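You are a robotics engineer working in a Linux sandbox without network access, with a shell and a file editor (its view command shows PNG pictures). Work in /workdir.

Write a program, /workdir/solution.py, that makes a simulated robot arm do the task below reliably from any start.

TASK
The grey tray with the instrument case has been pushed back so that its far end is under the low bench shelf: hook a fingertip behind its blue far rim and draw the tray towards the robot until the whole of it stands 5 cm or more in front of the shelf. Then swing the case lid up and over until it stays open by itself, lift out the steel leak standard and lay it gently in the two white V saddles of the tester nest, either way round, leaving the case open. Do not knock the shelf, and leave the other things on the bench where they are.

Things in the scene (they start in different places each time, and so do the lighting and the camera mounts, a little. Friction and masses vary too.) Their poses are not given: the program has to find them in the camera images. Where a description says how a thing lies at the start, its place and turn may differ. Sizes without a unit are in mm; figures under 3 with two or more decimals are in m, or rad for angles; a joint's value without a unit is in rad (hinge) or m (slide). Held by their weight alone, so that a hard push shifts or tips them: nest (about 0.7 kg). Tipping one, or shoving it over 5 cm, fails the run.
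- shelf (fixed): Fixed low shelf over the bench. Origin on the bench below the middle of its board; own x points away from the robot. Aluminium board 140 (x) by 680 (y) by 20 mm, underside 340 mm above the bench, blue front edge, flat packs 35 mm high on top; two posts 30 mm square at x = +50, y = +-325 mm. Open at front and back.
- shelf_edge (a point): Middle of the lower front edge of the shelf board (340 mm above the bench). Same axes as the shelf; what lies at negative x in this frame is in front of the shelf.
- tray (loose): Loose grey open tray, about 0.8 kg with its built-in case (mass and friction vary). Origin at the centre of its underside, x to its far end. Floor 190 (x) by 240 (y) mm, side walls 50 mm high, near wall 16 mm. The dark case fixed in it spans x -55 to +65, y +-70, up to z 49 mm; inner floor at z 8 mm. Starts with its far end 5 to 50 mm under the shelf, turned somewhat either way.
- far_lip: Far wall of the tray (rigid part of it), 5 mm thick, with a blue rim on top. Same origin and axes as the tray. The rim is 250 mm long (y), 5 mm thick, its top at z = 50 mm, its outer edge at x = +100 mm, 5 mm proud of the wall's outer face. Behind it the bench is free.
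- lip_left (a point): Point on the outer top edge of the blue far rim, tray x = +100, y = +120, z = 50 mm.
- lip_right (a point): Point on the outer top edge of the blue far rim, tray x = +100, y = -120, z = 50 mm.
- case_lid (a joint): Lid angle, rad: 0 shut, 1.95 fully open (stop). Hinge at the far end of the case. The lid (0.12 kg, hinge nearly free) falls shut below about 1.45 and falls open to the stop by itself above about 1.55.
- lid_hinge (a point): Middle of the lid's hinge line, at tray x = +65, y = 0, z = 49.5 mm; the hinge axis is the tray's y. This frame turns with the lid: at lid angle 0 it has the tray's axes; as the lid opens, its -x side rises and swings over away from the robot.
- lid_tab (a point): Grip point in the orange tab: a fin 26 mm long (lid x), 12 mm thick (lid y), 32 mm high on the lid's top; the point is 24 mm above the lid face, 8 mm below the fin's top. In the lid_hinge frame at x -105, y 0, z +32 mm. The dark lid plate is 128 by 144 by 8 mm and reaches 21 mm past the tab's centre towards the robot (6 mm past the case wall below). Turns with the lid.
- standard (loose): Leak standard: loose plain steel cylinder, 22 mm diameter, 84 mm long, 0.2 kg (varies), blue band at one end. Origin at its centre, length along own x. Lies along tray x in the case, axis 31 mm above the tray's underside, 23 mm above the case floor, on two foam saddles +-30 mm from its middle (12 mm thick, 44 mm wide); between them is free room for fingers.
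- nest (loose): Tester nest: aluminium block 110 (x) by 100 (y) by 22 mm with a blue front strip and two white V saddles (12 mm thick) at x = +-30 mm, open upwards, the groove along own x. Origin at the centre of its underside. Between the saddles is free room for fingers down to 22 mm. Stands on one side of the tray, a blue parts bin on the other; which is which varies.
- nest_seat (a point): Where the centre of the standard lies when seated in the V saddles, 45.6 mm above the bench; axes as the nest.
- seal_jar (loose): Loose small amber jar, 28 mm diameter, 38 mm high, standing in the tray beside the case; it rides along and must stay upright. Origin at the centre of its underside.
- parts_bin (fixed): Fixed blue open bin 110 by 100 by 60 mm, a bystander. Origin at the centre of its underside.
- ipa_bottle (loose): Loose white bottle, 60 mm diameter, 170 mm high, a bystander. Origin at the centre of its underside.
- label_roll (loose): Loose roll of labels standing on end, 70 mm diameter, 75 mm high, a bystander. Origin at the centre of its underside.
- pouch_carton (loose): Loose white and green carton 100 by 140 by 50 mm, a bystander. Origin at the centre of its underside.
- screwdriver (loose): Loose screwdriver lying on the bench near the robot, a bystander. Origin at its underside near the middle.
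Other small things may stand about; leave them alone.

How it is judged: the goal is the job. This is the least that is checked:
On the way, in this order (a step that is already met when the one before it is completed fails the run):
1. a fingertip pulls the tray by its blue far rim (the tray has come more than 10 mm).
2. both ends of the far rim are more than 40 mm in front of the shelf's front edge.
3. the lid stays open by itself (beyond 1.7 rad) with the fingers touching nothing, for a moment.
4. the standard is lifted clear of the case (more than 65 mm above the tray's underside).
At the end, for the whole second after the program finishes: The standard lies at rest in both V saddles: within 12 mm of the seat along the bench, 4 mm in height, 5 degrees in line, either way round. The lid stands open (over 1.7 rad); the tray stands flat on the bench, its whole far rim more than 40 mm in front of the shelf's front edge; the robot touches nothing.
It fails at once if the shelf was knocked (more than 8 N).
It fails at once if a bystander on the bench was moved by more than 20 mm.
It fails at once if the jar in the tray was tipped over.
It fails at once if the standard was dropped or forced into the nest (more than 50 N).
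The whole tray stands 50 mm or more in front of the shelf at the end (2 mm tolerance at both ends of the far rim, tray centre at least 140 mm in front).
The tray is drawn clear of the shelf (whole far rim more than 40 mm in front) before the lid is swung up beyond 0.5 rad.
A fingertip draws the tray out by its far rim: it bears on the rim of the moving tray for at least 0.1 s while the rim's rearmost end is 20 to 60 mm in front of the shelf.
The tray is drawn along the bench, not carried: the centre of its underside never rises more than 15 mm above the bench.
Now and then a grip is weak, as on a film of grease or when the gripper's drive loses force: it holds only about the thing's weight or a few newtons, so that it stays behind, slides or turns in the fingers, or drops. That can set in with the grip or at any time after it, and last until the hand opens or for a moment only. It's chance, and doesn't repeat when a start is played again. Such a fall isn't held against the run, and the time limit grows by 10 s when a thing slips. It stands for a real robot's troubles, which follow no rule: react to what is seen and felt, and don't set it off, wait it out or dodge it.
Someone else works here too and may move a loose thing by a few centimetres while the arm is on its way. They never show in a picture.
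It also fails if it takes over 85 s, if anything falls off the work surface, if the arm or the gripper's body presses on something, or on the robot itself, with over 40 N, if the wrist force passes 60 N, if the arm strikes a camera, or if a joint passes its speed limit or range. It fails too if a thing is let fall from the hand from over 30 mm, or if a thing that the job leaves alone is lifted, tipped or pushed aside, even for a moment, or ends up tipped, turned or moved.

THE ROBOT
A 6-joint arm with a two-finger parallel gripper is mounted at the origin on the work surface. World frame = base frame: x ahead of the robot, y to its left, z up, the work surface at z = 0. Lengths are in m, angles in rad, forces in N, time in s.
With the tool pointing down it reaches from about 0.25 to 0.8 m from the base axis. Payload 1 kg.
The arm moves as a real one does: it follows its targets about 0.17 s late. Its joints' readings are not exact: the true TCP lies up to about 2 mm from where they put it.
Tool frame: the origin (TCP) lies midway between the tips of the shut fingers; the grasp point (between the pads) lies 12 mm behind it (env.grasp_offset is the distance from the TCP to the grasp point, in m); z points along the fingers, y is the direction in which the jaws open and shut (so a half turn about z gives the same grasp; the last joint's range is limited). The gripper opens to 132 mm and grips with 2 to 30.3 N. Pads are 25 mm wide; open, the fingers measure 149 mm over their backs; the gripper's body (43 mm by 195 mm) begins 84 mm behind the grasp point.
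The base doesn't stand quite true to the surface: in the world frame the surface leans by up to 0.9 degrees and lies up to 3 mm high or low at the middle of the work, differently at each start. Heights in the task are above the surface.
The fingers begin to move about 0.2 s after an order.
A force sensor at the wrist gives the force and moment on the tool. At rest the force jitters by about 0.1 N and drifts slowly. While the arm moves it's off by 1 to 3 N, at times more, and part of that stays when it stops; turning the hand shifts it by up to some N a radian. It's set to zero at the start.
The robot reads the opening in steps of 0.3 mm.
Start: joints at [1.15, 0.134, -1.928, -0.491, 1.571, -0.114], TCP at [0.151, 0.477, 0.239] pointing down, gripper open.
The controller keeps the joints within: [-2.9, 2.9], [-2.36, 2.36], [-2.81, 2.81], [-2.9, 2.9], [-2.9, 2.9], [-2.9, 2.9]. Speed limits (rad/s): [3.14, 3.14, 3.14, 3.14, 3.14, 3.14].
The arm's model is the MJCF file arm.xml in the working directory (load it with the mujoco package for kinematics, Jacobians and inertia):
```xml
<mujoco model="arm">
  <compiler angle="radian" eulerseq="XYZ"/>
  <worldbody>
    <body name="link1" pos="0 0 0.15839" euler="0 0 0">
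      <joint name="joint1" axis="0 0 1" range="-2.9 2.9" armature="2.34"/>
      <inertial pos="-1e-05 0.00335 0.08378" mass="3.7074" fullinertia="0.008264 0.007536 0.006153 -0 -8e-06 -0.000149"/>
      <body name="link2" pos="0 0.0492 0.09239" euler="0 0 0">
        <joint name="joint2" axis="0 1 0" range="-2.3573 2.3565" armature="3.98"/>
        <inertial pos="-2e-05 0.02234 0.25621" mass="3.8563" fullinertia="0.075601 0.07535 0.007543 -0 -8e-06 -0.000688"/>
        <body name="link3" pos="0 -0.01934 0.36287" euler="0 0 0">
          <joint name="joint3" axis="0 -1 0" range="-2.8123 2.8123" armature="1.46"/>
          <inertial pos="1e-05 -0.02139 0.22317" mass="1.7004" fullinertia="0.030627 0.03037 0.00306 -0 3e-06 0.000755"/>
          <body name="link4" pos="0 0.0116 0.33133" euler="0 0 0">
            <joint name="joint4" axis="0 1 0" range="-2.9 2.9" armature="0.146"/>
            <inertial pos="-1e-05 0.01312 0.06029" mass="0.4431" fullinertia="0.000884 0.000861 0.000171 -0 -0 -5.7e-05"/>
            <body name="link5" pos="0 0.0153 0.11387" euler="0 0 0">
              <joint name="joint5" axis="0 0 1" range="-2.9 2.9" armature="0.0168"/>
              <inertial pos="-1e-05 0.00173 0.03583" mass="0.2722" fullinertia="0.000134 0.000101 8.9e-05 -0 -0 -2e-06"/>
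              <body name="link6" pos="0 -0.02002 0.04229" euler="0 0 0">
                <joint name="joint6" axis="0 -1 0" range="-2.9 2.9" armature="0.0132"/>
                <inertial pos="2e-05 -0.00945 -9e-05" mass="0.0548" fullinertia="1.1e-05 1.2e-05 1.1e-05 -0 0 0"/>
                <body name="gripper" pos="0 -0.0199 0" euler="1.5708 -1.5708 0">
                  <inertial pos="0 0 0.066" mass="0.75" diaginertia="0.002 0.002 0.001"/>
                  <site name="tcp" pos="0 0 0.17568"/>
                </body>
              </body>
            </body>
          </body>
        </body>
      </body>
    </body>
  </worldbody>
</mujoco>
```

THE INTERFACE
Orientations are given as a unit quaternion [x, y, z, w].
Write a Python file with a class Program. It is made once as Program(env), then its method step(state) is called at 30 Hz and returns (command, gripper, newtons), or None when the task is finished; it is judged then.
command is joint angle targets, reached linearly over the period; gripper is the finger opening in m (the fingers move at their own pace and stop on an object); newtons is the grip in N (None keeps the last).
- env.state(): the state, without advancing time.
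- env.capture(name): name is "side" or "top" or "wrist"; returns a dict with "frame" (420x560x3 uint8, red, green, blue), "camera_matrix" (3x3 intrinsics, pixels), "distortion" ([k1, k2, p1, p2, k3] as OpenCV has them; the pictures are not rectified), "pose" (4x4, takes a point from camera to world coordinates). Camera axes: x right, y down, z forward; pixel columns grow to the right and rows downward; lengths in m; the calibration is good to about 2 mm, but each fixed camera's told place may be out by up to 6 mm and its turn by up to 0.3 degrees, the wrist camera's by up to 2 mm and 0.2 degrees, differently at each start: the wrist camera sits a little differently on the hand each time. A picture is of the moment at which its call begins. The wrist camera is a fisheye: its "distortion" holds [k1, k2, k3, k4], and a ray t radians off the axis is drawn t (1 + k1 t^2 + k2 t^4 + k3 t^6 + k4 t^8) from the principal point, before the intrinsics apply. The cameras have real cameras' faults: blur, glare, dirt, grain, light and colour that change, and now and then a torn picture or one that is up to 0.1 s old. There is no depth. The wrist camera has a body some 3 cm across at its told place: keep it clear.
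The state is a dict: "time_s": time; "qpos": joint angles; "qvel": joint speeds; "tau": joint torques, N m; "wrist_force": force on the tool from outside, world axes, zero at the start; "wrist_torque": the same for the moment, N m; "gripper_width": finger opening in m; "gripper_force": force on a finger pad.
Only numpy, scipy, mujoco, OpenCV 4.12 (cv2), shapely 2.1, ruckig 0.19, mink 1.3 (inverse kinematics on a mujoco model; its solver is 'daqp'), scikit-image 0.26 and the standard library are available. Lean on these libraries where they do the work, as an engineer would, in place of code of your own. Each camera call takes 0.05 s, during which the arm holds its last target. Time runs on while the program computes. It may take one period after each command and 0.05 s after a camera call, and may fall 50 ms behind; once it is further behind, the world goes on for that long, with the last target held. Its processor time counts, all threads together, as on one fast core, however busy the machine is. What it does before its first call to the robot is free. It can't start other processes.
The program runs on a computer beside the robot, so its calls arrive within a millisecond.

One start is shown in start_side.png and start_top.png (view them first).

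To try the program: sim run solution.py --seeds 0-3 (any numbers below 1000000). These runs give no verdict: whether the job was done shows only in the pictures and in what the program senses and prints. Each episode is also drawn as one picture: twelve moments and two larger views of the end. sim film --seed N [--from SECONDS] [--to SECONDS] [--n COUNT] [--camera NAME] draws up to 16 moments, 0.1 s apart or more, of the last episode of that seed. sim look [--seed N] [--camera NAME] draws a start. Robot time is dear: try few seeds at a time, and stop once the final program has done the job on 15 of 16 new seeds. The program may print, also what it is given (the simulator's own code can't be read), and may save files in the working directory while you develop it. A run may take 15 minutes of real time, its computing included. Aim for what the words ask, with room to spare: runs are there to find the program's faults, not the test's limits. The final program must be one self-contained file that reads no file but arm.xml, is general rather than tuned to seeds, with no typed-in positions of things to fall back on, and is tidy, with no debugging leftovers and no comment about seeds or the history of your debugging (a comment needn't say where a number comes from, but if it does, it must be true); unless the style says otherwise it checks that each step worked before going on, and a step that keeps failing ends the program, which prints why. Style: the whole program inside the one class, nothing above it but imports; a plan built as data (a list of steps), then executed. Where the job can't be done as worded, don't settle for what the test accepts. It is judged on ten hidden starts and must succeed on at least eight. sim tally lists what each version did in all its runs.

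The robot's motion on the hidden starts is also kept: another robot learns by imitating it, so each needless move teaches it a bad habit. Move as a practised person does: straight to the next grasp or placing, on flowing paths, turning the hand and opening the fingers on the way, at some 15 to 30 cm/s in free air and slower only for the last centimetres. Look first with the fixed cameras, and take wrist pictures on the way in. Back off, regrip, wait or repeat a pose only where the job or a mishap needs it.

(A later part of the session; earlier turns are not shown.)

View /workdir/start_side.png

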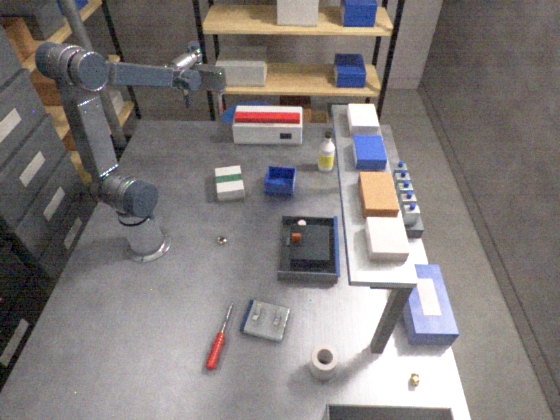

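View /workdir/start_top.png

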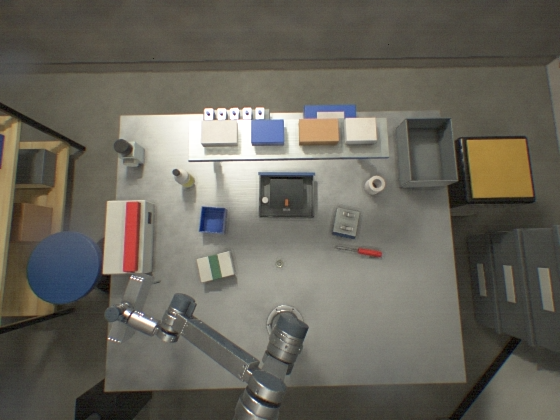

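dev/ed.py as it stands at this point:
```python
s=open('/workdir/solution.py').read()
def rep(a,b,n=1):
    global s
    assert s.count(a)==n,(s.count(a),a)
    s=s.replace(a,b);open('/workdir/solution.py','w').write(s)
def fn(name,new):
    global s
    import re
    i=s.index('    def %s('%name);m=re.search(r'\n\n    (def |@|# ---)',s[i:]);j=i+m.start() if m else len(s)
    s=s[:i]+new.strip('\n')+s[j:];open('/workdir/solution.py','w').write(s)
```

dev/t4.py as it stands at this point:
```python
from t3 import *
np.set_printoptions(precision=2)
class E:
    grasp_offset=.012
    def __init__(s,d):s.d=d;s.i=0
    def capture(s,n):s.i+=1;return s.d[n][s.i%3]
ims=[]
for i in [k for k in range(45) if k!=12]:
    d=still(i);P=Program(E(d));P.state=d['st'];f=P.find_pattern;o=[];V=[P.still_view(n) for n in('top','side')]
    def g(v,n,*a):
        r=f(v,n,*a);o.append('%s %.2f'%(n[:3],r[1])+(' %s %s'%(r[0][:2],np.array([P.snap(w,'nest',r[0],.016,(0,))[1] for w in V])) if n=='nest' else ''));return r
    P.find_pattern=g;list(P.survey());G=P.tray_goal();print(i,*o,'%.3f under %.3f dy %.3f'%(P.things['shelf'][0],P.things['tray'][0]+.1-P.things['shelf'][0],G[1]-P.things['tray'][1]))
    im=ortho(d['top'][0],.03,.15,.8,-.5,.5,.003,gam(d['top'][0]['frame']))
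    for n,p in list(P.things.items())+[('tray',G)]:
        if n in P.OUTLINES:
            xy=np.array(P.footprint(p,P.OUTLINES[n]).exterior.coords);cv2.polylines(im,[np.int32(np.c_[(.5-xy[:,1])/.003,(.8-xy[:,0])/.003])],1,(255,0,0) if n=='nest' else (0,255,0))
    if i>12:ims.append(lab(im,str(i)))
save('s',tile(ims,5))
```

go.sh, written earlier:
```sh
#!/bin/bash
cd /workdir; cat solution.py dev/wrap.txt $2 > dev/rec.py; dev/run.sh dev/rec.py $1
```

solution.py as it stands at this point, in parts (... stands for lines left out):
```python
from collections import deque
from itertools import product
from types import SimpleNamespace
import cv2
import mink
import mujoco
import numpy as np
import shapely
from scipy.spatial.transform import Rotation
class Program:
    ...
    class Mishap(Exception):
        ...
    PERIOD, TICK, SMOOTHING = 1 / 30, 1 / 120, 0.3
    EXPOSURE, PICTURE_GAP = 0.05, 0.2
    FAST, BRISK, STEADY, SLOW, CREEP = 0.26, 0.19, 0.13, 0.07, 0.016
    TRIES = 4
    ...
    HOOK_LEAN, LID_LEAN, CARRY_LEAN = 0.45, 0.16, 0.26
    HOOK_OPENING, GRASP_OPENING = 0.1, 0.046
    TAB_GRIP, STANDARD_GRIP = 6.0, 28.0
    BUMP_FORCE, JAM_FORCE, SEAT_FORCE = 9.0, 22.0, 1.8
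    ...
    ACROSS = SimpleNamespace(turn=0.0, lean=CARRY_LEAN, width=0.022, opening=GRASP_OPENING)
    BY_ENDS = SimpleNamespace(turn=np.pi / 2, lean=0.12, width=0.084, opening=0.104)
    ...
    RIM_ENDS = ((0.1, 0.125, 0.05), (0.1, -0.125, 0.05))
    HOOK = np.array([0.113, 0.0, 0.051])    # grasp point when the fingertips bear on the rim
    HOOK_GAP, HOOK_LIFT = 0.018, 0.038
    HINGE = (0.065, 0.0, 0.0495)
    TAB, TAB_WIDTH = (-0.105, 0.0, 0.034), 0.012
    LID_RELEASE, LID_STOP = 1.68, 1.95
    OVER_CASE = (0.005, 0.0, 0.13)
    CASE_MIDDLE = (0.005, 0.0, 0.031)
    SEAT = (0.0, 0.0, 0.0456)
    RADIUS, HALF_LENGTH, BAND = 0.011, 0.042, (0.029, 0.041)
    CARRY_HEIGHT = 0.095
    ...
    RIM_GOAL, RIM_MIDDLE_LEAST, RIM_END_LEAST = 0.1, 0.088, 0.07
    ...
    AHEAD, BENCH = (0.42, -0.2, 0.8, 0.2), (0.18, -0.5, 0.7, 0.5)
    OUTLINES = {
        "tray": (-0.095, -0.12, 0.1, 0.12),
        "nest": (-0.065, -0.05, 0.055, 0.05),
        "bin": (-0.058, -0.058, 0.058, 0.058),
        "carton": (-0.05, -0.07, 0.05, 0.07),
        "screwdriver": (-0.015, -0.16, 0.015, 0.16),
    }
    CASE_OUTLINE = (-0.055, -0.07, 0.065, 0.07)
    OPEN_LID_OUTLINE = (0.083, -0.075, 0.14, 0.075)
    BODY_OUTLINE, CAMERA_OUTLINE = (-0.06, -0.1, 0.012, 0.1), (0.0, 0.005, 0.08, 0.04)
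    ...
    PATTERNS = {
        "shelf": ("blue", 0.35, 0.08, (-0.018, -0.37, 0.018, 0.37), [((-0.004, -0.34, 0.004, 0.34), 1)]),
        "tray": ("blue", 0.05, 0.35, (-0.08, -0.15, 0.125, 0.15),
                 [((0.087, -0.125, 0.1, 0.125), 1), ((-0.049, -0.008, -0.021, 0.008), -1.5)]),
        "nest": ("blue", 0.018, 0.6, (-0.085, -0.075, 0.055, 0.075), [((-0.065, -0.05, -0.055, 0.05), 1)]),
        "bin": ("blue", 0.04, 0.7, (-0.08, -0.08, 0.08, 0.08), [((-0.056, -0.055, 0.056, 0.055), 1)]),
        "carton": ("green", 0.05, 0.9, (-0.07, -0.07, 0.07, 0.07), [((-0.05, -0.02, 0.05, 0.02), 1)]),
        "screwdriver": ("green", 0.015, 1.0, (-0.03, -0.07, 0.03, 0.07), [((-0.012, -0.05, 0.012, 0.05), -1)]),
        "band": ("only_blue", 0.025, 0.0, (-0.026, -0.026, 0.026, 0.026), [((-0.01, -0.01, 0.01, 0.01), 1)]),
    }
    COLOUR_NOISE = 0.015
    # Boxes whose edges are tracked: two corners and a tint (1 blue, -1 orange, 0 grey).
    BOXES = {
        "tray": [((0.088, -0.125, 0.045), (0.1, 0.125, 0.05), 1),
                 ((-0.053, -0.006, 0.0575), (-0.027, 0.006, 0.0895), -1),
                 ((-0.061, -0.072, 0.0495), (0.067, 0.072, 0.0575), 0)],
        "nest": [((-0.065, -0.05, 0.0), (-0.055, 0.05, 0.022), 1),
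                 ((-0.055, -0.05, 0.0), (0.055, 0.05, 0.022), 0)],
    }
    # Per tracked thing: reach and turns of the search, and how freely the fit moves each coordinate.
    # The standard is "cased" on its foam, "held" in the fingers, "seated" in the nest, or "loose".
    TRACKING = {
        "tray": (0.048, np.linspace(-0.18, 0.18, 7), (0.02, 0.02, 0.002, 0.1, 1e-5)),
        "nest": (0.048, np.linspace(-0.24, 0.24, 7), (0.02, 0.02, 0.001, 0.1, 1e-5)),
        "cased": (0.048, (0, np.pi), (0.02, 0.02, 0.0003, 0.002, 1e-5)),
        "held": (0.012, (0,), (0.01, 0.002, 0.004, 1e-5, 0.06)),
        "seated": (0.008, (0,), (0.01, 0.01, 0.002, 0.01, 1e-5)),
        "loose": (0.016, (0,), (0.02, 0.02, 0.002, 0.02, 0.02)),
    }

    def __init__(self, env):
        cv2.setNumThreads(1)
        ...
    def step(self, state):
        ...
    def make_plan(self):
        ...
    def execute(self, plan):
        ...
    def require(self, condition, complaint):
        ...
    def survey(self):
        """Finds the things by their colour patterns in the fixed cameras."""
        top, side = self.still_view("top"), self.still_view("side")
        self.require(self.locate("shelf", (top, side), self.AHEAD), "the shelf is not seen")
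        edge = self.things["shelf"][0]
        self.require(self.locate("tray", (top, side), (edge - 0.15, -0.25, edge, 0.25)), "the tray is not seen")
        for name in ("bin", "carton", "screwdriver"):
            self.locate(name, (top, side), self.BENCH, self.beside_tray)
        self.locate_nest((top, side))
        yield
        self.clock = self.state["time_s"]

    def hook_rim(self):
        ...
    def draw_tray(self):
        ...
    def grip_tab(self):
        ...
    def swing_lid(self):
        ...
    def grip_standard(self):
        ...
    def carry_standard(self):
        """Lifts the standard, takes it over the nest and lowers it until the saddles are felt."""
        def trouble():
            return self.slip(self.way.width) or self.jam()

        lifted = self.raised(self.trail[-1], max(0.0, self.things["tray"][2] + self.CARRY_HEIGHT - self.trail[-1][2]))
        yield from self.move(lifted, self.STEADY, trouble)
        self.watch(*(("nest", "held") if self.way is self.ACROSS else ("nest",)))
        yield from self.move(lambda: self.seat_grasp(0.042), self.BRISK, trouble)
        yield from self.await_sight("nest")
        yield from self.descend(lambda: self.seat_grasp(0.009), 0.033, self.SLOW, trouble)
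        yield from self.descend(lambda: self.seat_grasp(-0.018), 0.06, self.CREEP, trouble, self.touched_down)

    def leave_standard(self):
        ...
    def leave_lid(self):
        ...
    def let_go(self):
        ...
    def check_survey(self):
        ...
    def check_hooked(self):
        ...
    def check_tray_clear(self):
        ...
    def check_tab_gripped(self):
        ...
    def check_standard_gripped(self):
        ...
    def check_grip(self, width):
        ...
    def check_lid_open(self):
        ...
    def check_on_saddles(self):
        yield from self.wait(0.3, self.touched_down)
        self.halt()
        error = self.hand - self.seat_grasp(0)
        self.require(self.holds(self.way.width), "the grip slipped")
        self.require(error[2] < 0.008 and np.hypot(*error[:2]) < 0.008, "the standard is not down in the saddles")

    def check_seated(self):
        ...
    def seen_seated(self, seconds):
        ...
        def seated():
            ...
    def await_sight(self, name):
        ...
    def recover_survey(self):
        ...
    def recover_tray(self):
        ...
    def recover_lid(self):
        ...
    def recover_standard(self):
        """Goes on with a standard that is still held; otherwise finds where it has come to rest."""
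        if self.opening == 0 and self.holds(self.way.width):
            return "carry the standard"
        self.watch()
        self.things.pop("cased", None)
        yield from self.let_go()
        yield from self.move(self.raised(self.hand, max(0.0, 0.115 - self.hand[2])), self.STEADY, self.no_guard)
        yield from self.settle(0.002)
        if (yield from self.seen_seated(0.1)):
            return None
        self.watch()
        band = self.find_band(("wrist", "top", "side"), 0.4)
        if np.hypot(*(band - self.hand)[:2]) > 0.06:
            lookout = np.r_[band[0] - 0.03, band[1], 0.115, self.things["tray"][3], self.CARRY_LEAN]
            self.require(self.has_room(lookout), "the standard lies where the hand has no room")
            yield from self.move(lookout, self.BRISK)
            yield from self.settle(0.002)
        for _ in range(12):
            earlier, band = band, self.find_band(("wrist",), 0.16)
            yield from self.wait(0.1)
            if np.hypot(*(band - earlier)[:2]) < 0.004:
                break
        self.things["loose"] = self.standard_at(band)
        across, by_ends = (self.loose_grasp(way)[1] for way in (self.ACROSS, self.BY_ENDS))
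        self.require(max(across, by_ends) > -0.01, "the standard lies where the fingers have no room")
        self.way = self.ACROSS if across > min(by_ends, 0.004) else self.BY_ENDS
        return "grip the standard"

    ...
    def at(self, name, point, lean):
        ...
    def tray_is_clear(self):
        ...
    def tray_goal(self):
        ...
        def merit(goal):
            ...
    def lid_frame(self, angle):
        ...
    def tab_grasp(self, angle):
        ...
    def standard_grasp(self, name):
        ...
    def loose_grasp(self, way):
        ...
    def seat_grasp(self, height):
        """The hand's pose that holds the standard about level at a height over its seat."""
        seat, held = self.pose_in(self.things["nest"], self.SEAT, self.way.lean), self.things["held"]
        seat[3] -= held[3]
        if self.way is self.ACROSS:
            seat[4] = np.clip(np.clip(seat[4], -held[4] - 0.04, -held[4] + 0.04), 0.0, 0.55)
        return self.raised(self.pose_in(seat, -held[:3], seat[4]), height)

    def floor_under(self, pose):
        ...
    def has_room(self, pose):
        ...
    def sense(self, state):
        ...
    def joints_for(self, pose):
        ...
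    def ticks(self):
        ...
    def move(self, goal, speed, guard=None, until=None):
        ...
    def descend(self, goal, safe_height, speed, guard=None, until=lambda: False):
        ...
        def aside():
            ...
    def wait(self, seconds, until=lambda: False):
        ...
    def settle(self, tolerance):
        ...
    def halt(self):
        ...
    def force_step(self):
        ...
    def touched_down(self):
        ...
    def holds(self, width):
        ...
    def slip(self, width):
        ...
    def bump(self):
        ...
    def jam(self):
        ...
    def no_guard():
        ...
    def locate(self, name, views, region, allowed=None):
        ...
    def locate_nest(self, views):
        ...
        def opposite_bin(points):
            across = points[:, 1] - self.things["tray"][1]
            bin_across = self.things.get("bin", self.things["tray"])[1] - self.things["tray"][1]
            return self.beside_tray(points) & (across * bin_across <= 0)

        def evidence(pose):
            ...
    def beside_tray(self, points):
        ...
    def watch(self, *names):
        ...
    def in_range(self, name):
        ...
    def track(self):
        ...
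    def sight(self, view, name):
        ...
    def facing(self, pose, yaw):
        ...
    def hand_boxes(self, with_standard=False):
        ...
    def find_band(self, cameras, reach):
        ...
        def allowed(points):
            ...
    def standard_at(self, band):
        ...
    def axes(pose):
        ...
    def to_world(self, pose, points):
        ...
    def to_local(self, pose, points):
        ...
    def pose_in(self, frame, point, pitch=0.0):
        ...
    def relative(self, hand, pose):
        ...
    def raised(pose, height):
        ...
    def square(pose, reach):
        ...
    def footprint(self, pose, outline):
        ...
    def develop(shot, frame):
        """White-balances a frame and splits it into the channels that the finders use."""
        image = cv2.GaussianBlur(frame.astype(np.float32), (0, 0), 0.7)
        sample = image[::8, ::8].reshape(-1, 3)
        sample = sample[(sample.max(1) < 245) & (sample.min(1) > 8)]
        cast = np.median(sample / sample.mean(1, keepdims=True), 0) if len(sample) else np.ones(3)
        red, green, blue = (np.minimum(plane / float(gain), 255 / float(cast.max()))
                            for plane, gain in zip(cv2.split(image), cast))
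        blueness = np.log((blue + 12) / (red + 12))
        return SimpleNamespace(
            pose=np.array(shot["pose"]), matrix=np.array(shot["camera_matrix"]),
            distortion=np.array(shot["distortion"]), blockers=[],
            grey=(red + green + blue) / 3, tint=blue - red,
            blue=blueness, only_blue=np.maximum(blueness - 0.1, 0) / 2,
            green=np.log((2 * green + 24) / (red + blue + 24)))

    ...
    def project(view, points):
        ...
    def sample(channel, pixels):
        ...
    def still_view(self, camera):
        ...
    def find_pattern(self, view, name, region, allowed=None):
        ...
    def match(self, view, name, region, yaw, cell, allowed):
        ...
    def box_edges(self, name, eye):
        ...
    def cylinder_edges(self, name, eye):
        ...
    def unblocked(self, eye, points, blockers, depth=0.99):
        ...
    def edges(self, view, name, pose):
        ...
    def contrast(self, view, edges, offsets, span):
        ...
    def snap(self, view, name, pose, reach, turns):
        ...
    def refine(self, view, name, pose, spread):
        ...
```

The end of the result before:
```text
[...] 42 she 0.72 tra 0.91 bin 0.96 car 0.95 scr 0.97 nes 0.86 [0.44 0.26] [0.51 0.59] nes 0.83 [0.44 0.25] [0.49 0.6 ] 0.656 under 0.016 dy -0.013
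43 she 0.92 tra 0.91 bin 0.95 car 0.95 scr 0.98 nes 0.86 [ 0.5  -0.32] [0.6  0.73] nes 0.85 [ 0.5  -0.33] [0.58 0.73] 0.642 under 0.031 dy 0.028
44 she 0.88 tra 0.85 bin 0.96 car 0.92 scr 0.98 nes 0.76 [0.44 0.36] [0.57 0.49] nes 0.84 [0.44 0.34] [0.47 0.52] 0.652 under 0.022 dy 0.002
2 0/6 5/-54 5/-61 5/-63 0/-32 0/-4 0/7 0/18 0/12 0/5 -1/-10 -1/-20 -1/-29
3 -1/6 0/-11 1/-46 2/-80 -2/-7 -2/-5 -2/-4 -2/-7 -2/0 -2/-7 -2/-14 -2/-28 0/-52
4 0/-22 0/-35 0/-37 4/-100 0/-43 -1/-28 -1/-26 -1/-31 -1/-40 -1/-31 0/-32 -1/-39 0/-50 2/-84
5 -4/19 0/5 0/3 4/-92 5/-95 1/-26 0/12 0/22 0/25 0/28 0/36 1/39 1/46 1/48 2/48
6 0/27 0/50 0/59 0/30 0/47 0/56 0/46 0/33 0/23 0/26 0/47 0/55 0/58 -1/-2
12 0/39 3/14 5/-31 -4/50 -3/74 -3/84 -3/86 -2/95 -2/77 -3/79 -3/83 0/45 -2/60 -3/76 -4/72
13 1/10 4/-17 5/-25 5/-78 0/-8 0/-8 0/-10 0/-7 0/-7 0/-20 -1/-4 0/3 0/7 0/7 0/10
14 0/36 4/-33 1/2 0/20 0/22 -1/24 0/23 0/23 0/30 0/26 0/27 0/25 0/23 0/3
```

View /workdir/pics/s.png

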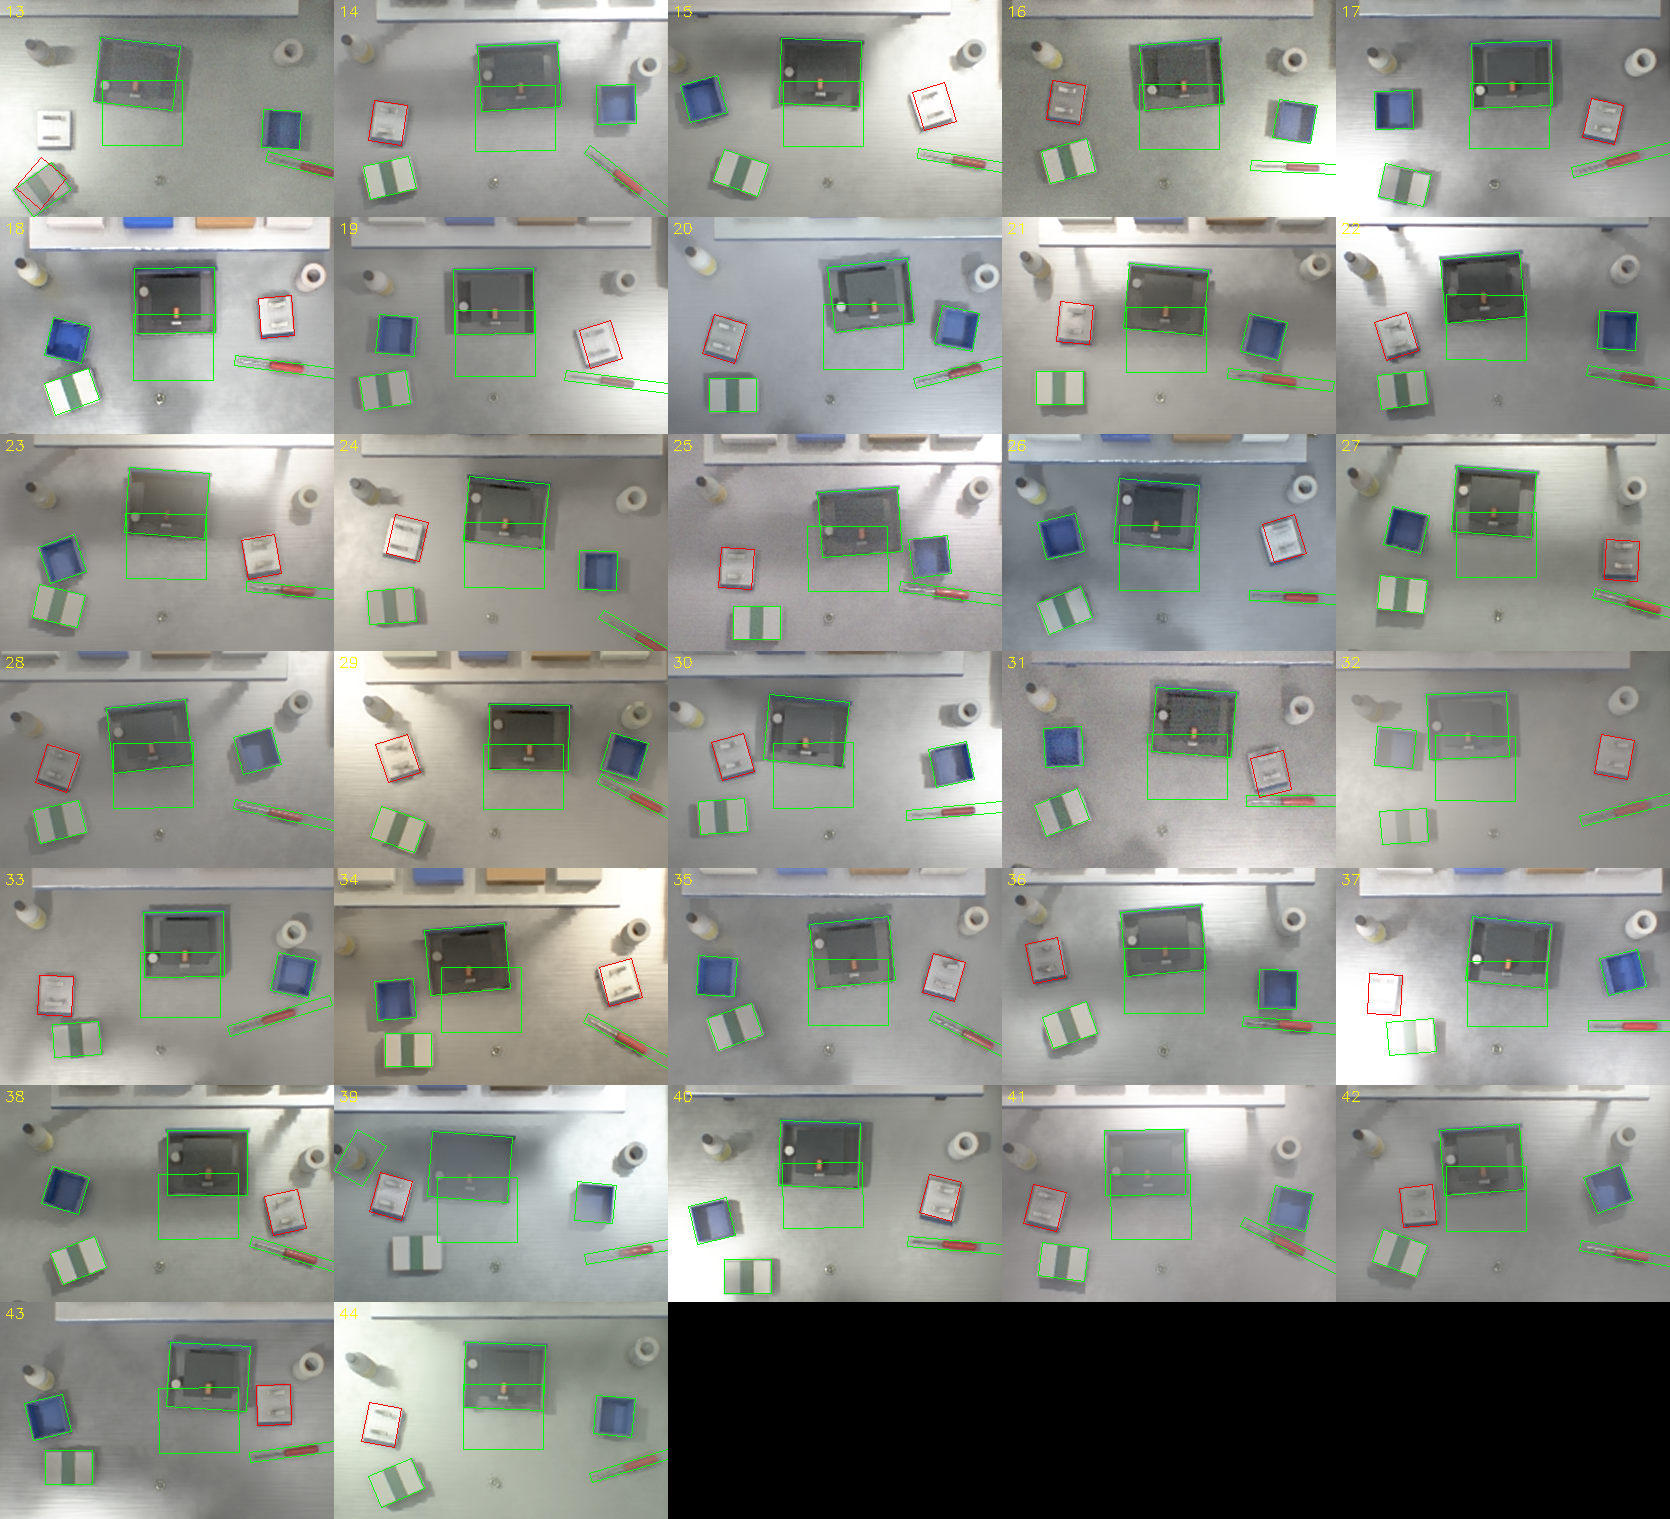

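```bash
cd /workdir/dev; python - <<'E'
from ed import *
rep("            green=np.log((2 * green + 24) / (red + blue + 24)))","            green=2 * np.log((green + 12) / (np.maximum(red, blue) + 12)).clip(-0.03),\n            red=np.log((red + 12) / (green + 12)).clip(-0.03))")
rep('"screwdriver": ("green", 0.015, 1.0, (-0.03, -0.07, 0.03, 0.07), [((-0.012, -0.05, 0.012, 0.05), -1)])','"screwdriver": ("red", 0.015, 1.0, (-0.03, -0.07, 0.03, 0.07), [((-0.012, -0.05, 0.012, 0.05), 1)])')
fn("beside_tray",'''
    def free_beside_tray(self, points):
        """Which places lie to one side of the tray, before the shelf, and not on a thing known."""
        free = ((self.to_local(self.things["shelf"], points)[:, 0] < -0.05)
                & (np.abs(self.to_local(self.things["tray"], points)[:, 1]) > 0.16))
        for name in self.things.keys() & {"bin", "carton"}:
            free &= np.linalg.norm(points[:, :2] - self.things[name][:2], axis=1) > 0.085
        return free
''')
rep("self.beside_tray","self.free_beside_tray",2)
rep("(0.01, 0.002, 0.004, 1e-5, 0.06)","(0.01, 0.002, 0.003, 1e-5, 0.04)")
rep("-held[4] - 0.04, -held[4] + 0.04","-held[4] - 0.05, -held[4] + 0.05")
rep("self.seat_grasp(0.009), 0.033,","self.seat_grasp(0.011), 0.031,")
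rep("error[2] < 0.008 and","error[2] < 0.015 and")
rep('''        if self.opening == 0 and self.holds(self.way.width):
''','''        if self.opening == 0 and self.holds(self.way.width):
            if not self.sightings.get("nest"):
                self.locate_nest([self.still_view(camera) for camera in ("wrist", "top", "side")])
''')
E
OMP_NUM_THREADS=1 python t4.py | awk '{print}' | grep -E 'car.*car|scr.*scr|^13|^39|^32'; ./go.sh 13,15,39,43 || true
```

View /workdir/pics/s.png

```text
0 she 0.91 tra 0.85 bin 0.88 car 0.63 car 0.85 scr 0.99 nes 0.87 [ 0.45 -0.27] [0.66 0.61] nes 0.71 [ 0.45 -0.28] [0.6  0.59] 0.626 under 0.032 dy -0.014
13 she 0.86 tra 0.83 bin 0.97 car 0.85 scr 0.98 nes 0.48 [0.41 0.35] [0.41 0.41] nes 0.48 [0.52 0.32] [0.24 0.34] 0.658 under 0.017 dy -0.018
32 she 0.83 tra 0.85 bin 0.78 car 0.85 scr 0.98 nes 0.89 [ 0.49 -0.34] [0.61 0.61] nes 0.85 [ 0.49 -0.35] [0.58 0.61] 0.644 under 0.030 dy -0.023
39 she 0.78 tra 0.77 bin 0.83 car 0.57 car 0.49 scr 0.94 nes 0.87 [0.47 0.33] [0.59 0.59] nes 0.82 [0.47 0.32] [0.57 0.58] 0.622 under 0.030 dy -0.022
seed 13: ran (18.77 s, 0.24 s of it while the program computed)
  peaks (forces smoothed over 0.04 s; joint_speed as a share of its limit): {'wrist_N': 6.14, 'joint_speed': 0.25}; upsets: ['nest was moved 32 mm at 1.4 s']
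  printed:
    Done: the standard lies in the nest.
seed 15: ran (23.46 s, 0.24 s of it while the program computed)
  peaks (forces smoothed over 0.04 s; joint_speed as a share of its limit): {'wrist_N': 7.88, 'joint_speed': 0.26}
  printed:
    Could not let the standard go: the standard is not seen in the saddles. Trying again.
    Could not let the standard go: the standard is nowhere to be seen. Trying again.
    Done: the standard lies in the nest.
seed 39: ran (19.47 s, 0.29 s of it while the program computed)
  peaks (forces smoothed over 0.04 s; joint_speed as a share of its limit): {'wrist_N': 10.09, 'joint_speed': 0.25}
  printed:
    Could not swing the lid: the hand met something. Trying again.
    Done: the standard lies in the nest.
seed 43: ran (19.47 s, 0.25 s of it while the program computed)
  peaks (forces smoothed over 0.04 s; joint_speed as a share of its limit): {'wrist_N': 6.95, 'joint_speed': 0.25}
  printed:
    Done: the standard lies in the nest.
seed 13 drawn, picture: /workdir/pics/film_68_13.png
seed 15 drawn, picture: /workdir/pics/film_68_15.png
seed 39 drawn, picture: /workdir/pics/film_68_39.png
seed 43 drawn, picture: /workdir/pics/film_68_43.png
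4 run
```

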